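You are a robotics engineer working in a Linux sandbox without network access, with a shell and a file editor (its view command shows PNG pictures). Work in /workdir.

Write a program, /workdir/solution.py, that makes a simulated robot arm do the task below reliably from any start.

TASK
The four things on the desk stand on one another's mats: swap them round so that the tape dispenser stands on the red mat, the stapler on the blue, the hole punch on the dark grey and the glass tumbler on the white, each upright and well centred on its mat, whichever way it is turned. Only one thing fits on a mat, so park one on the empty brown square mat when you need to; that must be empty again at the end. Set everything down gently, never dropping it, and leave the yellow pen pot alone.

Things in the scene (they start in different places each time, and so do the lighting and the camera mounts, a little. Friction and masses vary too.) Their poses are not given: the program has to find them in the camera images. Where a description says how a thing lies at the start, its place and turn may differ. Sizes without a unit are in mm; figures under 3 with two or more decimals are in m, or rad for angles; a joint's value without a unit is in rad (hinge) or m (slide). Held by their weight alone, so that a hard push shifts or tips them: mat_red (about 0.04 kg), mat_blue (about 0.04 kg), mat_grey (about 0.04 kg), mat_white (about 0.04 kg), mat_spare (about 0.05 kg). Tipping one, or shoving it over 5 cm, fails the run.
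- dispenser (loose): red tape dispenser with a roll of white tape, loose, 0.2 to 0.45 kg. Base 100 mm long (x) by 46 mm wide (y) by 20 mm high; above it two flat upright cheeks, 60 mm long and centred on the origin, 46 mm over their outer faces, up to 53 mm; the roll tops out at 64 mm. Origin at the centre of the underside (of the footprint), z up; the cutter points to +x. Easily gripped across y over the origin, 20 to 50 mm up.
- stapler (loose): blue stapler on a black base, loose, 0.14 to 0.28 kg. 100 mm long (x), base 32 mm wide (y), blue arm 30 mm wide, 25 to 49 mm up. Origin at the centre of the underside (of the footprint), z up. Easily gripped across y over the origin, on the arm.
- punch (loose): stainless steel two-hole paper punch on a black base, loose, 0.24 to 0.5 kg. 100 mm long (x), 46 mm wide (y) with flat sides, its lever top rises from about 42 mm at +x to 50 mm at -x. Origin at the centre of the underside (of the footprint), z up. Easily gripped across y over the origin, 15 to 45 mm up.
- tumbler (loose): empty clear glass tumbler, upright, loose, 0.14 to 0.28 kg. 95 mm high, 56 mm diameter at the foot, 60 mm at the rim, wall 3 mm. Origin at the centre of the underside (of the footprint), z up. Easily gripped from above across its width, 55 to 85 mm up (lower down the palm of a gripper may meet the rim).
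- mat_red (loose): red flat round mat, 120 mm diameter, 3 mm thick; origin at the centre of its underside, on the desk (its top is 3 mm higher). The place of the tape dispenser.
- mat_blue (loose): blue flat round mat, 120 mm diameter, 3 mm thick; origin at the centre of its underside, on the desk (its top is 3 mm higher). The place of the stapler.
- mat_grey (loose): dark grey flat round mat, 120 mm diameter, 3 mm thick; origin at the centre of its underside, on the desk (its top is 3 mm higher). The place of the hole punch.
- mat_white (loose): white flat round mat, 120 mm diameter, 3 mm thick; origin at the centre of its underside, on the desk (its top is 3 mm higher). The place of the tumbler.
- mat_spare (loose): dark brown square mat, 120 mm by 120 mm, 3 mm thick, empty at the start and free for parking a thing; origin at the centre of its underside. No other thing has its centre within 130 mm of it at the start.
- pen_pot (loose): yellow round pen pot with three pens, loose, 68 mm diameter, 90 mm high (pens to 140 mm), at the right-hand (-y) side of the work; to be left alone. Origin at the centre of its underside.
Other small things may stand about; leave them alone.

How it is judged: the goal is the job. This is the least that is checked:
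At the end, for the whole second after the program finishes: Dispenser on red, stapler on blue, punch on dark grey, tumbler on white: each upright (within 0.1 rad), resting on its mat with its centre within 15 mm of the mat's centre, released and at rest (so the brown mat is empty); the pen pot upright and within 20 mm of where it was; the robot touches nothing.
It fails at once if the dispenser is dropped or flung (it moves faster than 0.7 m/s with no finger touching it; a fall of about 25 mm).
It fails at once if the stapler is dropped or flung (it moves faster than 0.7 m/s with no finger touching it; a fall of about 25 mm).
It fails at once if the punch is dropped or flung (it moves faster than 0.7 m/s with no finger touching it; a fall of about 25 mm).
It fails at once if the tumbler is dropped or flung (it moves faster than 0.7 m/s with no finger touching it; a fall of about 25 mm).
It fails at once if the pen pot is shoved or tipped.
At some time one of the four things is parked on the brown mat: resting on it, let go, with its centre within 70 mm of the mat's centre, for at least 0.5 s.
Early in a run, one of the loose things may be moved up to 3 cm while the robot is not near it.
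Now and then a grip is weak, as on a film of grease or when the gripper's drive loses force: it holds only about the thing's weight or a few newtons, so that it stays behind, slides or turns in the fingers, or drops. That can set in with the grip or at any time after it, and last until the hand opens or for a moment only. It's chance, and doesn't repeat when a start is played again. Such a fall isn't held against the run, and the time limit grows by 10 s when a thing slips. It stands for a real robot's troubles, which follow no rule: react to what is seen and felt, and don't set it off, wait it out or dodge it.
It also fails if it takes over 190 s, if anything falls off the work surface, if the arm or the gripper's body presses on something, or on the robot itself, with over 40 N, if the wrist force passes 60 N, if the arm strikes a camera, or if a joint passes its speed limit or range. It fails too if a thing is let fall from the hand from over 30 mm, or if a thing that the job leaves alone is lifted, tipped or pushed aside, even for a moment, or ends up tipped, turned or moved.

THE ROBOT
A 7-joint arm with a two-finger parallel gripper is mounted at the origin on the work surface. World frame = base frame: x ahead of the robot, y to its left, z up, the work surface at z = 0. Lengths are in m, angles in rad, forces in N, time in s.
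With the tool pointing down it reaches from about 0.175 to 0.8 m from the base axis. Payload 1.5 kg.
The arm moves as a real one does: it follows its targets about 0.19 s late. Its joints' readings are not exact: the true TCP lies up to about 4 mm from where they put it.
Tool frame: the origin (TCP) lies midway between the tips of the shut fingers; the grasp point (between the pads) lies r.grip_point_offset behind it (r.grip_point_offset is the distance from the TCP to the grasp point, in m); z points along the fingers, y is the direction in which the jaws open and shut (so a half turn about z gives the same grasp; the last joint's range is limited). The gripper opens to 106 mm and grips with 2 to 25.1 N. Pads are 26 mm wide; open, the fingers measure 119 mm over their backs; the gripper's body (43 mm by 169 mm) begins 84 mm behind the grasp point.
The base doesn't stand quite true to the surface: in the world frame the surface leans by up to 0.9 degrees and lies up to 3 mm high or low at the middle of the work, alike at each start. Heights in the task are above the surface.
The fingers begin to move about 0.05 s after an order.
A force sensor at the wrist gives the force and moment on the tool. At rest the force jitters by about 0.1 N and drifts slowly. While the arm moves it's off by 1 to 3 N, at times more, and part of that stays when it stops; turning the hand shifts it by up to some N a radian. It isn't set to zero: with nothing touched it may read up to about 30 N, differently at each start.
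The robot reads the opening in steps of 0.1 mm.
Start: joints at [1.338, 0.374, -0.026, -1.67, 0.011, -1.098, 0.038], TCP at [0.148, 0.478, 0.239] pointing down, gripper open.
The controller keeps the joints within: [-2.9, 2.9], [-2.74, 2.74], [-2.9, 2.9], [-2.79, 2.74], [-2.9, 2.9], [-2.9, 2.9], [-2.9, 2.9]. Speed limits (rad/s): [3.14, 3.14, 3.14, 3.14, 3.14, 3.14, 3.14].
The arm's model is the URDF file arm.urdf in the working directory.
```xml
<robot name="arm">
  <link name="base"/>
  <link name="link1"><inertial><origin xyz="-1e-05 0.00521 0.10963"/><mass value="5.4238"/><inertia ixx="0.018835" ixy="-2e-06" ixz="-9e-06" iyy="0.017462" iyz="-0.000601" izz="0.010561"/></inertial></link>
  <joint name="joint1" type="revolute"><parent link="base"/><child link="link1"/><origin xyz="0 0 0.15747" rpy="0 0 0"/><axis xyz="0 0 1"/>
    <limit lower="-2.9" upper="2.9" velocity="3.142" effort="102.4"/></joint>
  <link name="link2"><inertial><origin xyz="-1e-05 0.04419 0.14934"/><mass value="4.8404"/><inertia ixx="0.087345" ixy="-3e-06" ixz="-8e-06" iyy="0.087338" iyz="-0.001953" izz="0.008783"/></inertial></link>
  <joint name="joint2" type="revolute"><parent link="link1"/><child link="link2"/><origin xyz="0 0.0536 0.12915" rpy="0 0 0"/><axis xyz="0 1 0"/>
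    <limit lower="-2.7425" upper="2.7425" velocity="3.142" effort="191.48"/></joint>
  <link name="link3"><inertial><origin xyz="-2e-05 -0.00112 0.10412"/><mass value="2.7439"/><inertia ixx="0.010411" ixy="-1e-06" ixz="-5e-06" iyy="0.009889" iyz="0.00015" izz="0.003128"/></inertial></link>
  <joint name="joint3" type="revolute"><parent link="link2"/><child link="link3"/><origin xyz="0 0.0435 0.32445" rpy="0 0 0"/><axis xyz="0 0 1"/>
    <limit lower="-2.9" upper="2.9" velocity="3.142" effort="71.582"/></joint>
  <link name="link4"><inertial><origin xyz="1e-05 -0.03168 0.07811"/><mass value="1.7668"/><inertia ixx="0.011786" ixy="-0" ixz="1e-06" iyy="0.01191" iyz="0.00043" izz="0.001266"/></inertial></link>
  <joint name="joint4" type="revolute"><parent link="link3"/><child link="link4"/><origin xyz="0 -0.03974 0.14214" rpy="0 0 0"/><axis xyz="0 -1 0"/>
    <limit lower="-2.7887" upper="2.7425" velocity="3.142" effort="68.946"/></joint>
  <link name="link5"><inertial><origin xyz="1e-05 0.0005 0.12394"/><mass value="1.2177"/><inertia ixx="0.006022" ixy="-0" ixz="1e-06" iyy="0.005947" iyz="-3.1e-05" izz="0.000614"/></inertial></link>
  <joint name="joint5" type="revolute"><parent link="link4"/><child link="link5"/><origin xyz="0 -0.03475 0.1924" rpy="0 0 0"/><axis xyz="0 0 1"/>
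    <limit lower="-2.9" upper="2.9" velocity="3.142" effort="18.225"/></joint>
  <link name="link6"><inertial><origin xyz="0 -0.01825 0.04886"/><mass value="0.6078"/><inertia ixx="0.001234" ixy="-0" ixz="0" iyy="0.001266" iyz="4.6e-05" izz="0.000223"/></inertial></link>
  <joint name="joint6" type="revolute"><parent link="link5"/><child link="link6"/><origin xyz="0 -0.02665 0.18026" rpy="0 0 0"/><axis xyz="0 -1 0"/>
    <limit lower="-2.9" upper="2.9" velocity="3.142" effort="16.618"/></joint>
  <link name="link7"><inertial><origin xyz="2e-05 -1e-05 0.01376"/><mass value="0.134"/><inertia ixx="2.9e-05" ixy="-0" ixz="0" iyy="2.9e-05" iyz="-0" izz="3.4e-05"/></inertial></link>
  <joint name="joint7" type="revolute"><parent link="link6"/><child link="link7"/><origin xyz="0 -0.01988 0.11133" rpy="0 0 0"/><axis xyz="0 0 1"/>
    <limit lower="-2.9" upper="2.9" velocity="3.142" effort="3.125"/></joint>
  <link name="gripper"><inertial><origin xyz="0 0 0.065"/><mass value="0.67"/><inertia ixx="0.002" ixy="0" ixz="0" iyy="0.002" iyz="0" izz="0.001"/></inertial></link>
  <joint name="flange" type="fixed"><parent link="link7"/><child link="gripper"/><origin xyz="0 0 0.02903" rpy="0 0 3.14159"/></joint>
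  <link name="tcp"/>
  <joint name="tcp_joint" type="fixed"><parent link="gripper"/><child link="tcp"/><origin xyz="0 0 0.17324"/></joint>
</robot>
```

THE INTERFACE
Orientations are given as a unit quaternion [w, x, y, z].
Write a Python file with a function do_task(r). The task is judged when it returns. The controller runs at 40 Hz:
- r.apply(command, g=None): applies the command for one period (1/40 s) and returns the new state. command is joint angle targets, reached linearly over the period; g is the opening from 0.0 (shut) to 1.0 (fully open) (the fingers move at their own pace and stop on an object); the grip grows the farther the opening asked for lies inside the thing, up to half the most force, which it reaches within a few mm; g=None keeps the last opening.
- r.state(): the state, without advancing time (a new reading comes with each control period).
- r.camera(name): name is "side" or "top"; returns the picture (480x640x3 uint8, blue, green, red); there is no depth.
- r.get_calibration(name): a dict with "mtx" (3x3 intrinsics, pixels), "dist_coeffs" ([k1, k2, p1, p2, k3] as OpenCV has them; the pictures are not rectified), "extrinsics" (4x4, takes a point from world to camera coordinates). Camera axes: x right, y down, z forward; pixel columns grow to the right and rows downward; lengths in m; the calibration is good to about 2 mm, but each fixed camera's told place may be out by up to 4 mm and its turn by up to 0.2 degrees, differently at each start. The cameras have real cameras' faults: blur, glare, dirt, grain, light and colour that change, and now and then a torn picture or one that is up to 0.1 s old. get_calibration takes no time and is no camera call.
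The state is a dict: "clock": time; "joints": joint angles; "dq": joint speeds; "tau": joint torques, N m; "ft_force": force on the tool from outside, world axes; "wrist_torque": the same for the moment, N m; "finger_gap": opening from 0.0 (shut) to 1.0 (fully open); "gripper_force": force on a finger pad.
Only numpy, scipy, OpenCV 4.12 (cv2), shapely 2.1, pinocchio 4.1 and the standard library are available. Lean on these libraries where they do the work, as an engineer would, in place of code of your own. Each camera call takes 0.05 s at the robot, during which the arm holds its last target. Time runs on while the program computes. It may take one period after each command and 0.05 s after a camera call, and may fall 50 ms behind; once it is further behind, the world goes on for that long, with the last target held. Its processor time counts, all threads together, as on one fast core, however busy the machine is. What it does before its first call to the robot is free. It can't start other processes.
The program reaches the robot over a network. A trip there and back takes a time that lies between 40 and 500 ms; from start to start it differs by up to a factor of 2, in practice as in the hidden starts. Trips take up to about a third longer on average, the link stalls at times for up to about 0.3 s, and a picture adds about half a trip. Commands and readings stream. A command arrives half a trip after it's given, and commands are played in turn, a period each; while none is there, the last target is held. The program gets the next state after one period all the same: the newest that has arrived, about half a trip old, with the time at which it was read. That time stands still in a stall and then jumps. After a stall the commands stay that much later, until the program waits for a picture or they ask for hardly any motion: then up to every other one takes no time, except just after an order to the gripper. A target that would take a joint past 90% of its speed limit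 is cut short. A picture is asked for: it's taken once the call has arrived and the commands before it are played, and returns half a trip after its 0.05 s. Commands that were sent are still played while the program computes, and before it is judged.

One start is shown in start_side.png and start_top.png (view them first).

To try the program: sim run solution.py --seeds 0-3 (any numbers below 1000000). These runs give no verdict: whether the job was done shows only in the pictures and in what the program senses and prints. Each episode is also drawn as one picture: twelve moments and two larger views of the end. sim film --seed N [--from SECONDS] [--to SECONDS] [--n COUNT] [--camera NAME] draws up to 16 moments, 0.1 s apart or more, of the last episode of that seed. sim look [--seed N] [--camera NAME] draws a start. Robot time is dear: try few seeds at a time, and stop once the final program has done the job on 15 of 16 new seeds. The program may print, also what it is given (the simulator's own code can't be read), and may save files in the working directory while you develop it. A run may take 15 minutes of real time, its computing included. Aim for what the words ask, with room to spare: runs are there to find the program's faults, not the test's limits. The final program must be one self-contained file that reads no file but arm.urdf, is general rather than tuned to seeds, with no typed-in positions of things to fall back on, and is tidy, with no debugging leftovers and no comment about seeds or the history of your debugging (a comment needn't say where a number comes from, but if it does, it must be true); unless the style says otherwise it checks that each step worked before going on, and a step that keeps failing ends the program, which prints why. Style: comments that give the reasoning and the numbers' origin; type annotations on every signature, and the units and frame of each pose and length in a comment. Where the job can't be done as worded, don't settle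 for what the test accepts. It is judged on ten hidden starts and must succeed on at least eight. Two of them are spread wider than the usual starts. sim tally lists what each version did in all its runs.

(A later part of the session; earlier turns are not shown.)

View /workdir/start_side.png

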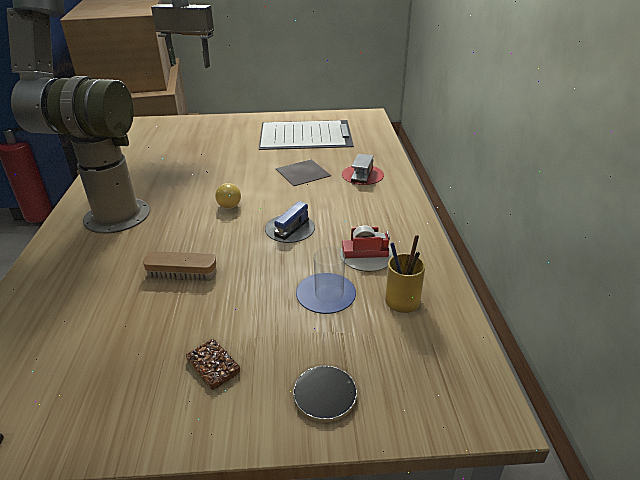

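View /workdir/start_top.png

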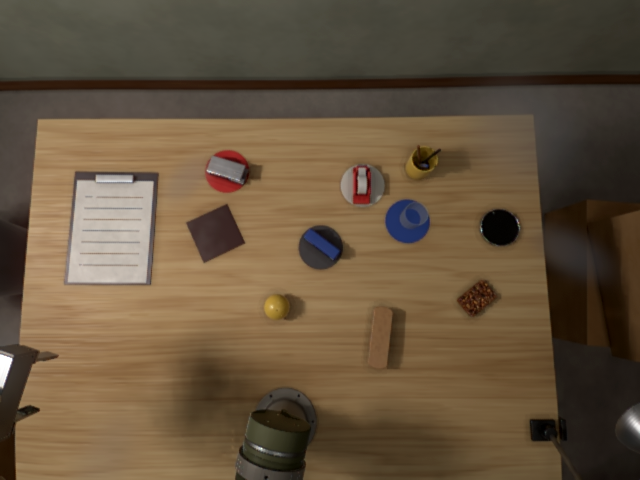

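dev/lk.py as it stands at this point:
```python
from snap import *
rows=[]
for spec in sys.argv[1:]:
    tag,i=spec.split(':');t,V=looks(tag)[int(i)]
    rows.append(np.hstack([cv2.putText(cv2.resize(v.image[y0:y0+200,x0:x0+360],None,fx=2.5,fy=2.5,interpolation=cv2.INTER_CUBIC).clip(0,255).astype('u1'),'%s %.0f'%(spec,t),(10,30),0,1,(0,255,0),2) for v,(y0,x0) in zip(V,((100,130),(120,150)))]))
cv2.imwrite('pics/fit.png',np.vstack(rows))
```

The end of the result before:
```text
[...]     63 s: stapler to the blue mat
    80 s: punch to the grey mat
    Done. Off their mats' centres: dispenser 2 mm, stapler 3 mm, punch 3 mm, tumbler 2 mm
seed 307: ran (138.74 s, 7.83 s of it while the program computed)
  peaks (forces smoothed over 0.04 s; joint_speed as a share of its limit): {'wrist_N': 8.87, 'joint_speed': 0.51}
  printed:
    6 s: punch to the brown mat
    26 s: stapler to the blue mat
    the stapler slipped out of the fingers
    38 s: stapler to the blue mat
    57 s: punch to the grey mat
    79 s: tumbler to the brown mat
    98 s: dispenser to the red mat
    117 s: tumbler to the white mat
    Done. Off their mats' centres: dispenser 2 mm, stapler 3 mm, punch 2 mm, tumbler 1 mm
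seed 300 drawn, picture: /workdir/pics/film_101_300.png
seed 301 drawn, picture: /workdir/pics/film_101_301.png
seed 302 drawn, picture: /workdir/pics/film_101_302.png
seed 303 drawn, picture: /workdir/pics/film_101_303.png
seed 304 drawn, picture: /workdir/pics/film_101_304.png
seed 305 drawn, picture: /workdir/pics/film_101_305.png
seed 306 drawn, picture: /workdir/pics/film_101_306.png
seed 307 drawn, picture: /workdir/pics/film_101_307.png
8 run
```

```bash
cd /workdir; sim run solution.py --seeds 308-315 | grep -v -E "^    [0-9]+ s:|printed"; cat > dev/ends.py <<'E'
import sys,glob,cv2,numpy as np
rows=[]
for s in range(int(sys.argv[1]),int(sys.argv[2])+1):
    a=cv2.imread(sorted(glob.glob(f'pics/film_*_{s}.png'))[-1])
    t=cv2.resize(a[675+100:675+290,130:450],None,fx=1.9,fy=1.9,interpolation=cv2.INTER_CUBIC);u=cv2.resize(a[675+120:675+310,600+210:600+420],None,fx=1.9,fy=1.9,interpolation=cv2.INTER_CUBIC)
    rows.append(cv2.putText(np.hstack([t,u]),str(s),(5,25),0,.8,(0,255,0),2))
cv2.imwrite(sys.argv[3],np.vstack([np.hstack(rows[i:i+2]) for i in range(0,len(rows),2)]))
E
python3 dev/ends.py 300 307 pics/e1.png; python3 dev/ends.py 308 315 pics/e2.png
```

View /workdir/pics/e1.png

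View /workdir/pics/e2.png

```text
seed 308: ran (137.98 s, 7.24 s of it while the program computed)
  peaks (forces smoothed over 0.04 s; joint_speed as a share of its limit): {'wrist_N': 7.79, 'joint_speed': 0.51}
    Done. Off their mats' centres: dispenser 1 mm, stapler 1 mm, punch 2 mm, tumbler 3 mm
seed 309: ran (121.25 s, 7.02 s of it while the program computed)
  peaks (forces smoothed over 0.04 s; joint_speed as a share of its limit): {'wrist_N': 10.86, 'joint_speed': 0.51}
    Done. Off their mats' centres: dispenser 3 mm, stapler 3 mm, punch 5 mm, tumbler 4 mm
seed 310: ran (108.31 s, 6.39 s of it while the program computed)
  peaks (forces smoothed over 0.04 s; joint_speed as a share of its limit): {'wrist_N': 9.48, 'joint_speed': 0.51}
    Done. Off their mats' centres: dispenser 7 mm, stapler 1 mm, punch 2 mm, tumbler 1 mm
seed 311: ran (133.99 s, 7.22 s of it while the program computed)
  peaks (forces smoothed over 0.04 s; joint_speed as a share of its limit): {'wrist_N': 9.29, 'joint_speed': 0.51}
    Done. Off their mats' centres: dispenser 2 mm, stapler 5 mm, punch 2 mm, tumbler 3 mm
seed 312: ran (109.16 s, 6.5 s of it while the program computed)
  peaks (forces smoothed over 0.04 s; joint_speed as a share of its limit): {'wrist_N': 12.92, 'joint_speed': 0.51}
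    Done. Off their mats' centres: dispenser 1 mm, stapler 4 mm, punch 2 mm, tumbler 3 mm
seed 313: ran (125.42 s, 7.2 s of it while the program computed)
  peaks (forces smoothed over 0.04 s; joint_speed as a share of its limit): {'wrist_N': 8.77, 'joint_speed': 0.49}
    Done. Off their mats' centres: dispenser 1 mm, stapler 3 mm, punch 3 mm, tumbler 2 mm
seed 314: ran (105.5 s, 6.08 s of it while the program computed)
  peaks (forces smoothed over 0.04 s; joint_speed as a share of its limit): {'wrist_N': 10.68, 'joint_speed': 0.51}
    Done. Off their mats' centres: dispenser 3 mm, stapler 2 mm, punch 3 mm, tumbler 1 mm
seed 315: ran (136.91 s, 6.96 s of it while the program computed)
  peaks (forces smoothed over 0.04 s; joint_speed as a share of its limit): {'wrist_N': 8.66, 'joint_speed': 0.51}
    Done. Off their mats' centres: dispenser 1 mm, stapler 3 mm, punch 2 mm, tumbler 1 mm
seed 308 drawn, picture: /workdir/pics/film_109_308.png
seed 309 drawn, picture: /workdir/pics/film_109_309.png
seed 310 drawn, picture: /workdir/pics/film_109_310.png
seed 311 drawn, picture: /workdir/pics/film_109_311.png
seed 312 drawn, picture: /workdir/pics/film_109_312.png
seed 313 drawn, picture: /workdir/pics/film_109_313.png
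seed 314 drawn, picture: /workdir/pics/film_109_314.png
seed 315 drawn, picture: /workdir/pics/film_109_315.png
8 run
```

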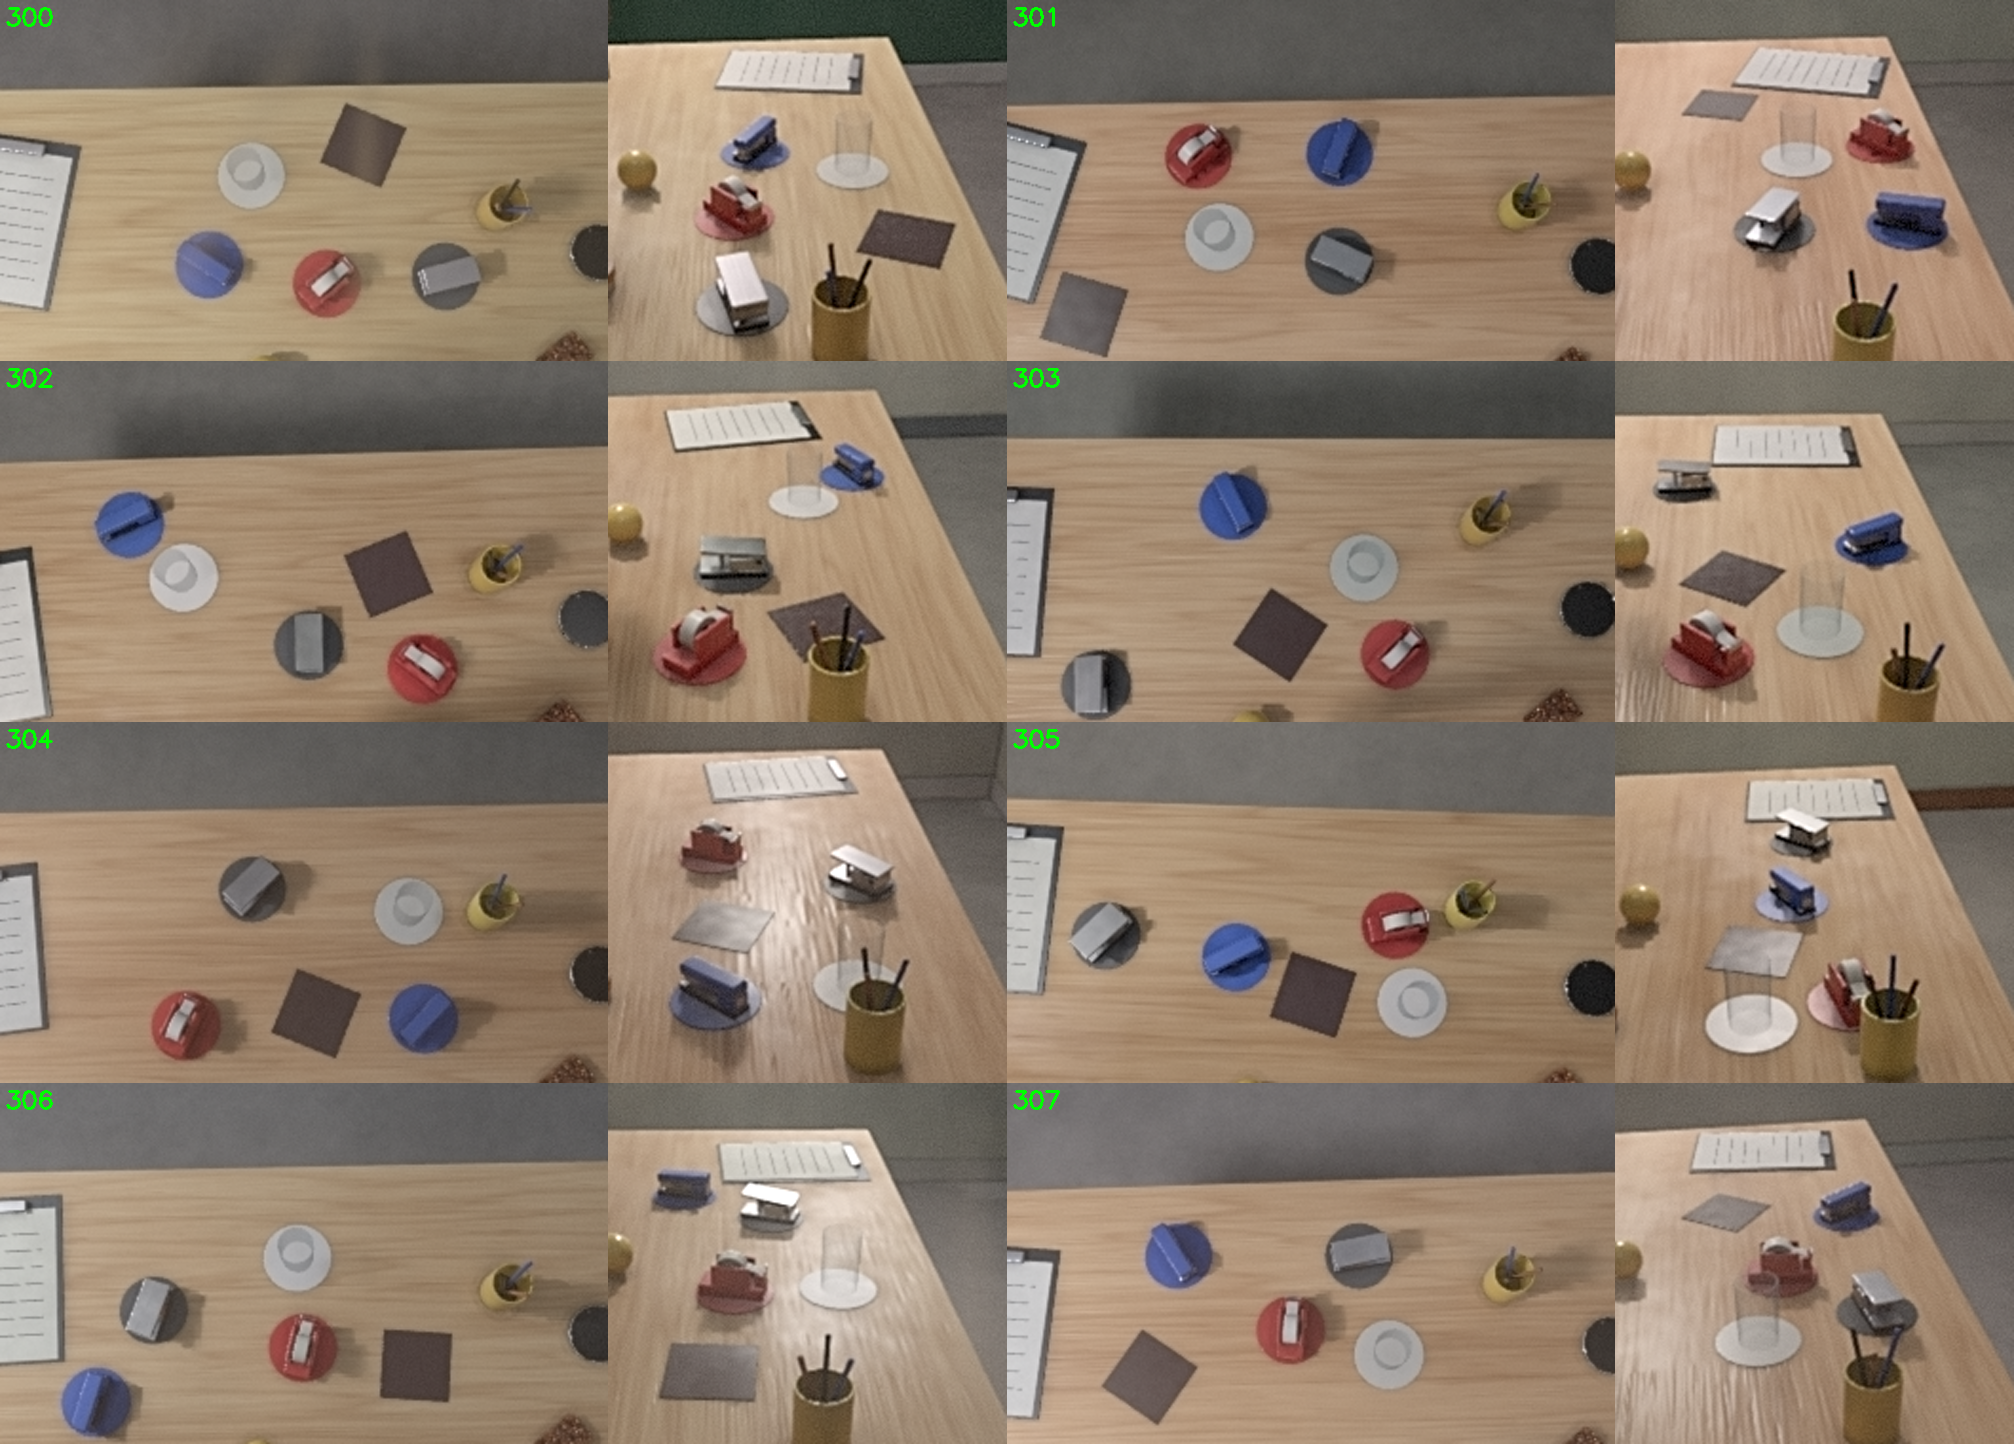

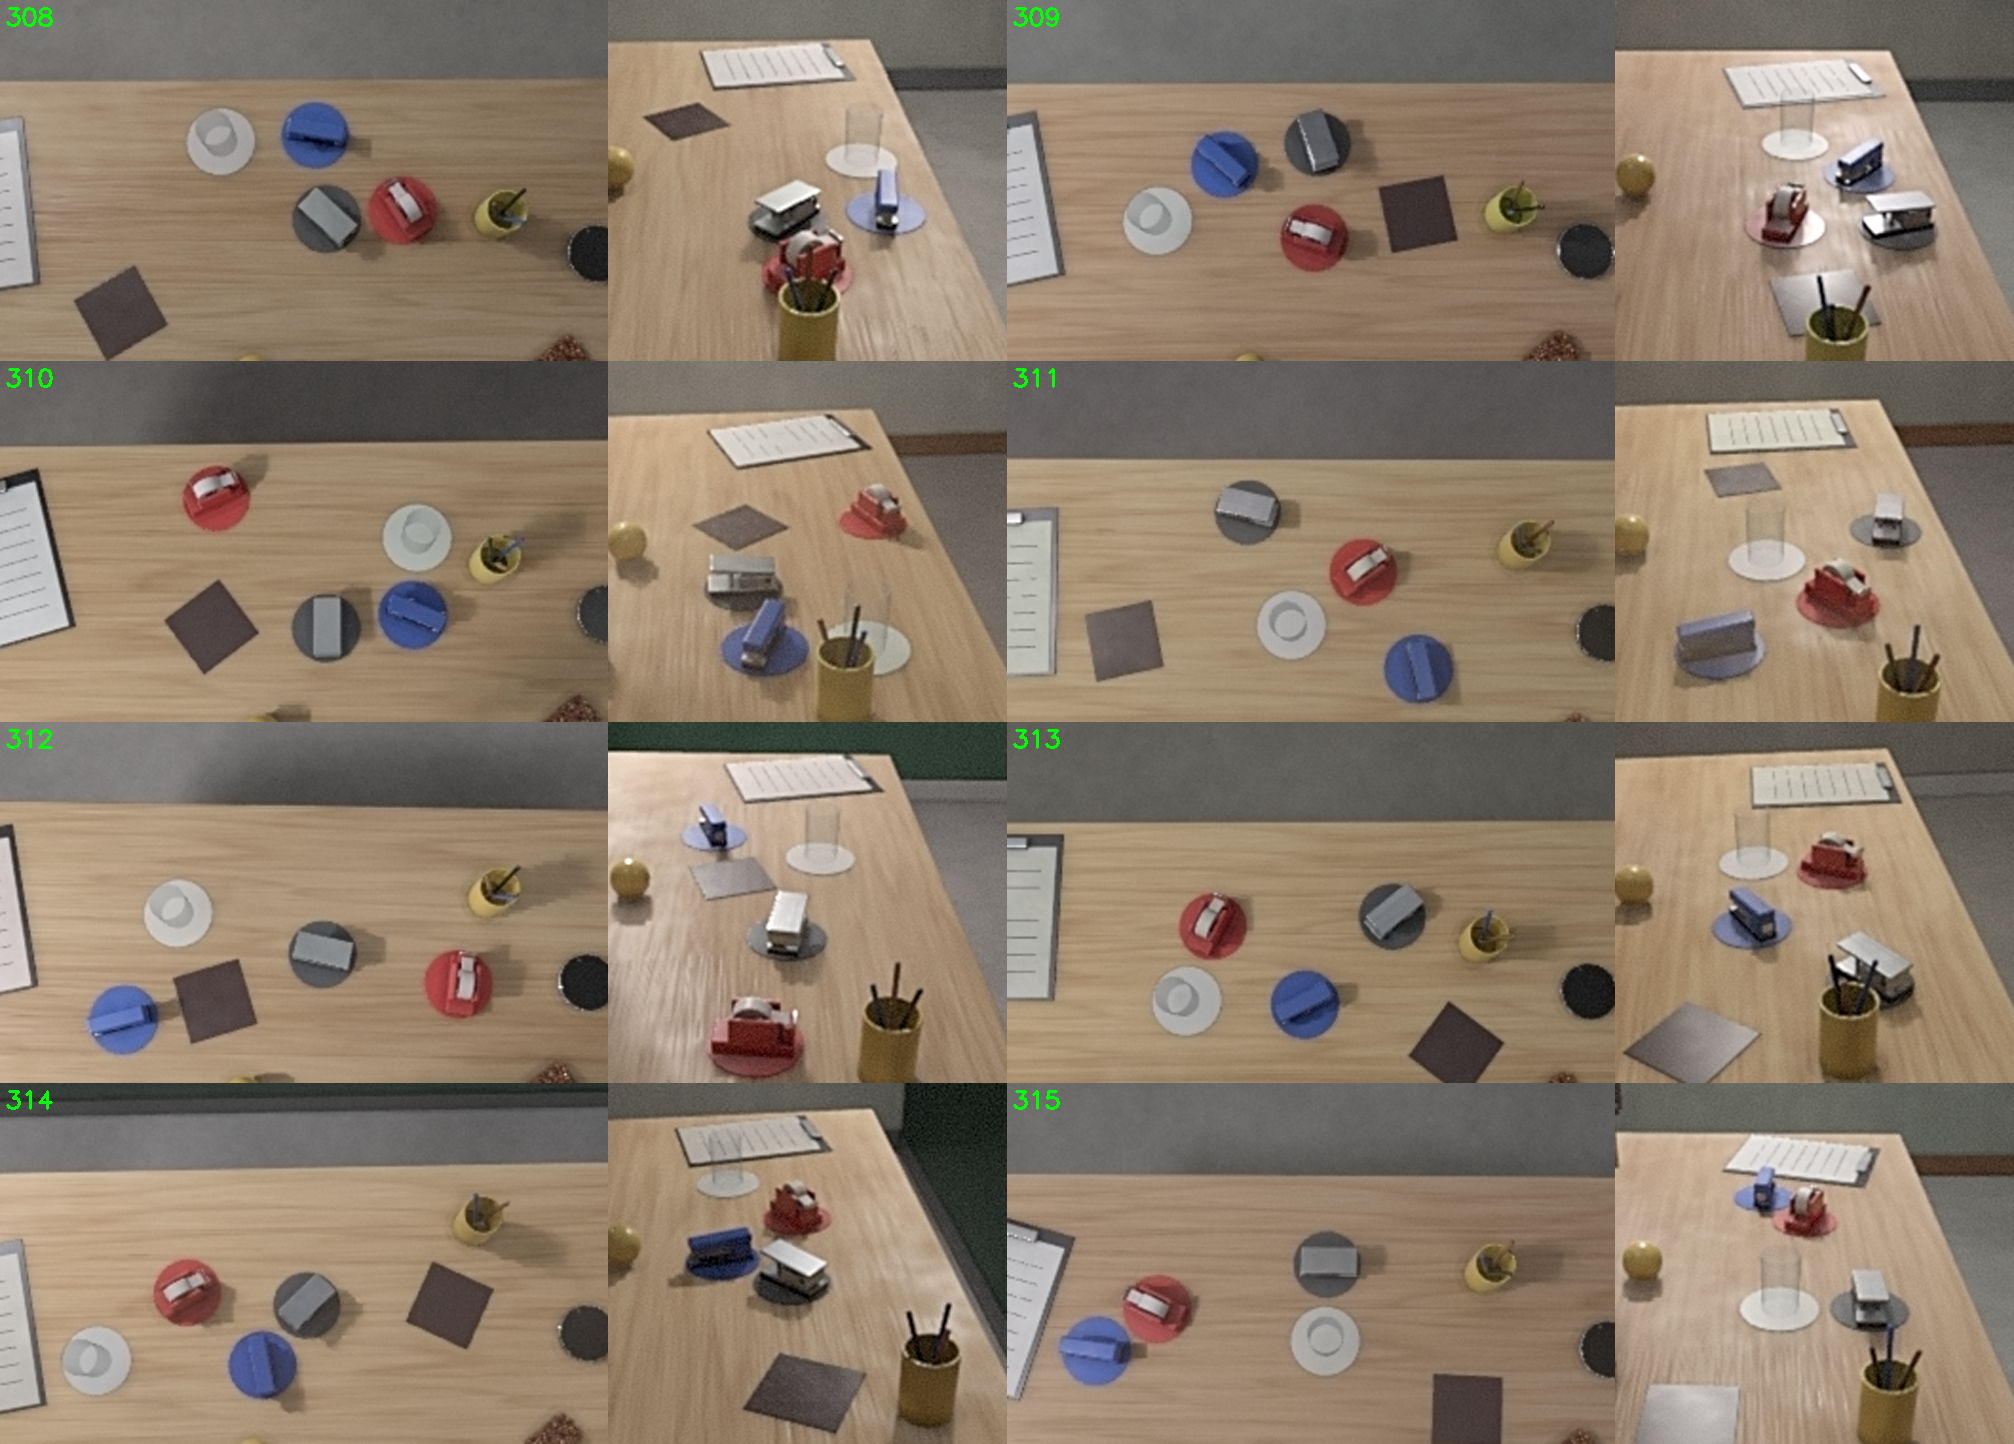

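```bash
cd /workdir; python3 - <<'E'
import cv2,glob,numpy as np,ast
t=[]
for s in range(300,316):
    a=cv2.imread(glob.glob(f'pics/film_*_{s}.png')[-1]);f=lambda x:cv2.GaussianBlur(cv2.cvtColor(x,cv2.COLOR_BGR2GRAY),(0,0),.6).astype('f4')
    b,e=f(a[:225,:300]),f(a[450:675,900:1200]);e*=np.median(b)/np.median(e)
    t.append(cv2.resize(np.dstack([b,b,e]).clip(0,255).astype('u1')[50:215,50:225],None,fx=2.6,fy=2.6,interpolation=cv2.INTER_CUBIC))
cv2.imwrite('pics/fit.png',np.vstack([np.hstack(t[i:i+4]) for i in range(0,16,4)]))
T=ast.parse(open('solution.py').read())
print([n.name for n in ast.walk(T) if isinstance(n,ast.FunctionDef) and (n.returns is None or any(a.annotation is None and a.arg!='self' for a in n.args.args))])
E
cmp solution.py /tmp/v1.py && echo unchanged; grep -n -i -E "seed|debug|open\(" solution.py; sim tally | tail -20
```

View /workdir/pics/fit.png

```text
[]
unchanged
version 1, dev/cap.py: 2 runs, on seeds 0-1; peak wrist force 0 N, highest fall 0 mm, largest shift of a thing to be left alone 0 mm
version 2, dev/cap.py: 72 runs, on seeds 0-63,111,116,126,168,178,239,247-248; peak wrist force 0 N, highest fall 0 mm, largest shift of a thing to be left alone 0 mm
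version 3, dev/probe.py: 1 runs, on seeds 2; peak wrist force 30 N, highest fall 0 mm, largest shift of a thing to be left alone 2 mm
version 4, dev/dbg.py: 1 runs, on seeds 0; peak wrist force 9 N, highest fall 0 mm, largest shift of a thing to be left alone 0 mm
version 5, dev/dbg.py: 4 runs, on seeds 1-4; peak wrist force 18 N, highest fall 0 mm, largest shift of a thing to be left alone 0 mm
version 6, dev/dbg.py: 8 runs, on seeds 5-12; peak wrist force 14 N, highest fall 0 mm, largest shift of a thing to be left alone 0 mm
version 7, dev/drop.py: 2 runs, on seeds 13-14; peak wrist force 17 N, highest fall 32 mm, largest shift of a thing to be left alone 0 mm
version 8, dev/drop.py: 3 runs, on seeds 13,15-16; peak wrist force 19 N, highest fall 29 mm, largest shift of a thing to be left alone 0 mm
version 9, solution.py as it stands: 16 runs, on seeds 300-315; peak wrist force 15 N, highest fall 3 mm, largest shift of a thing to be left alone 0 mm
```

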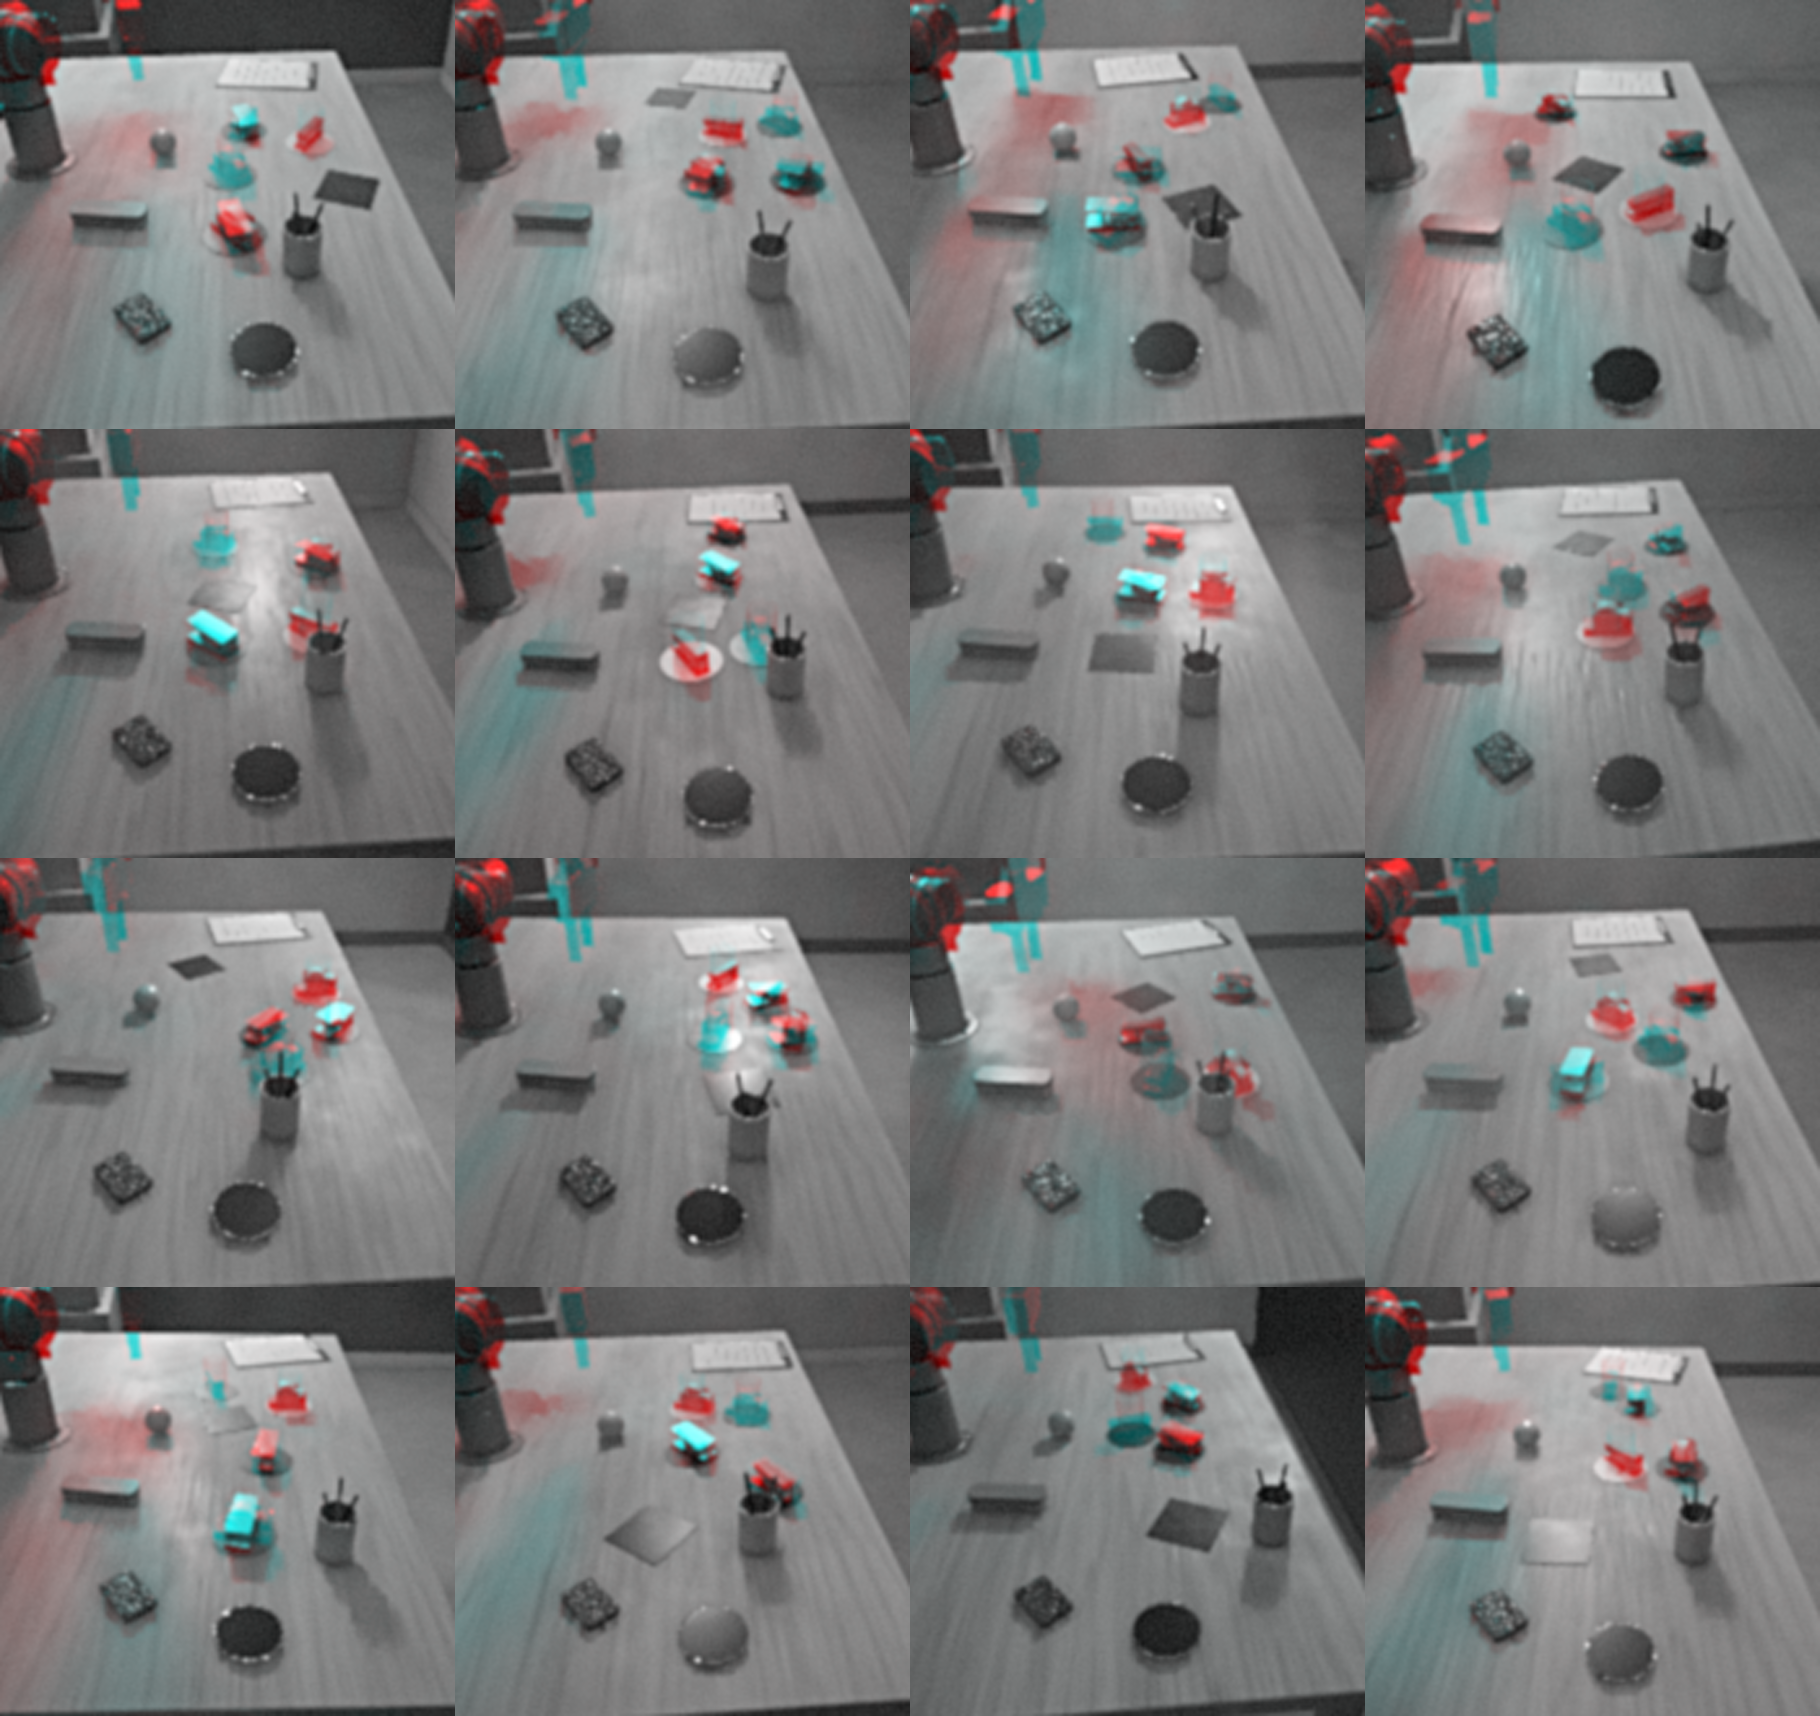

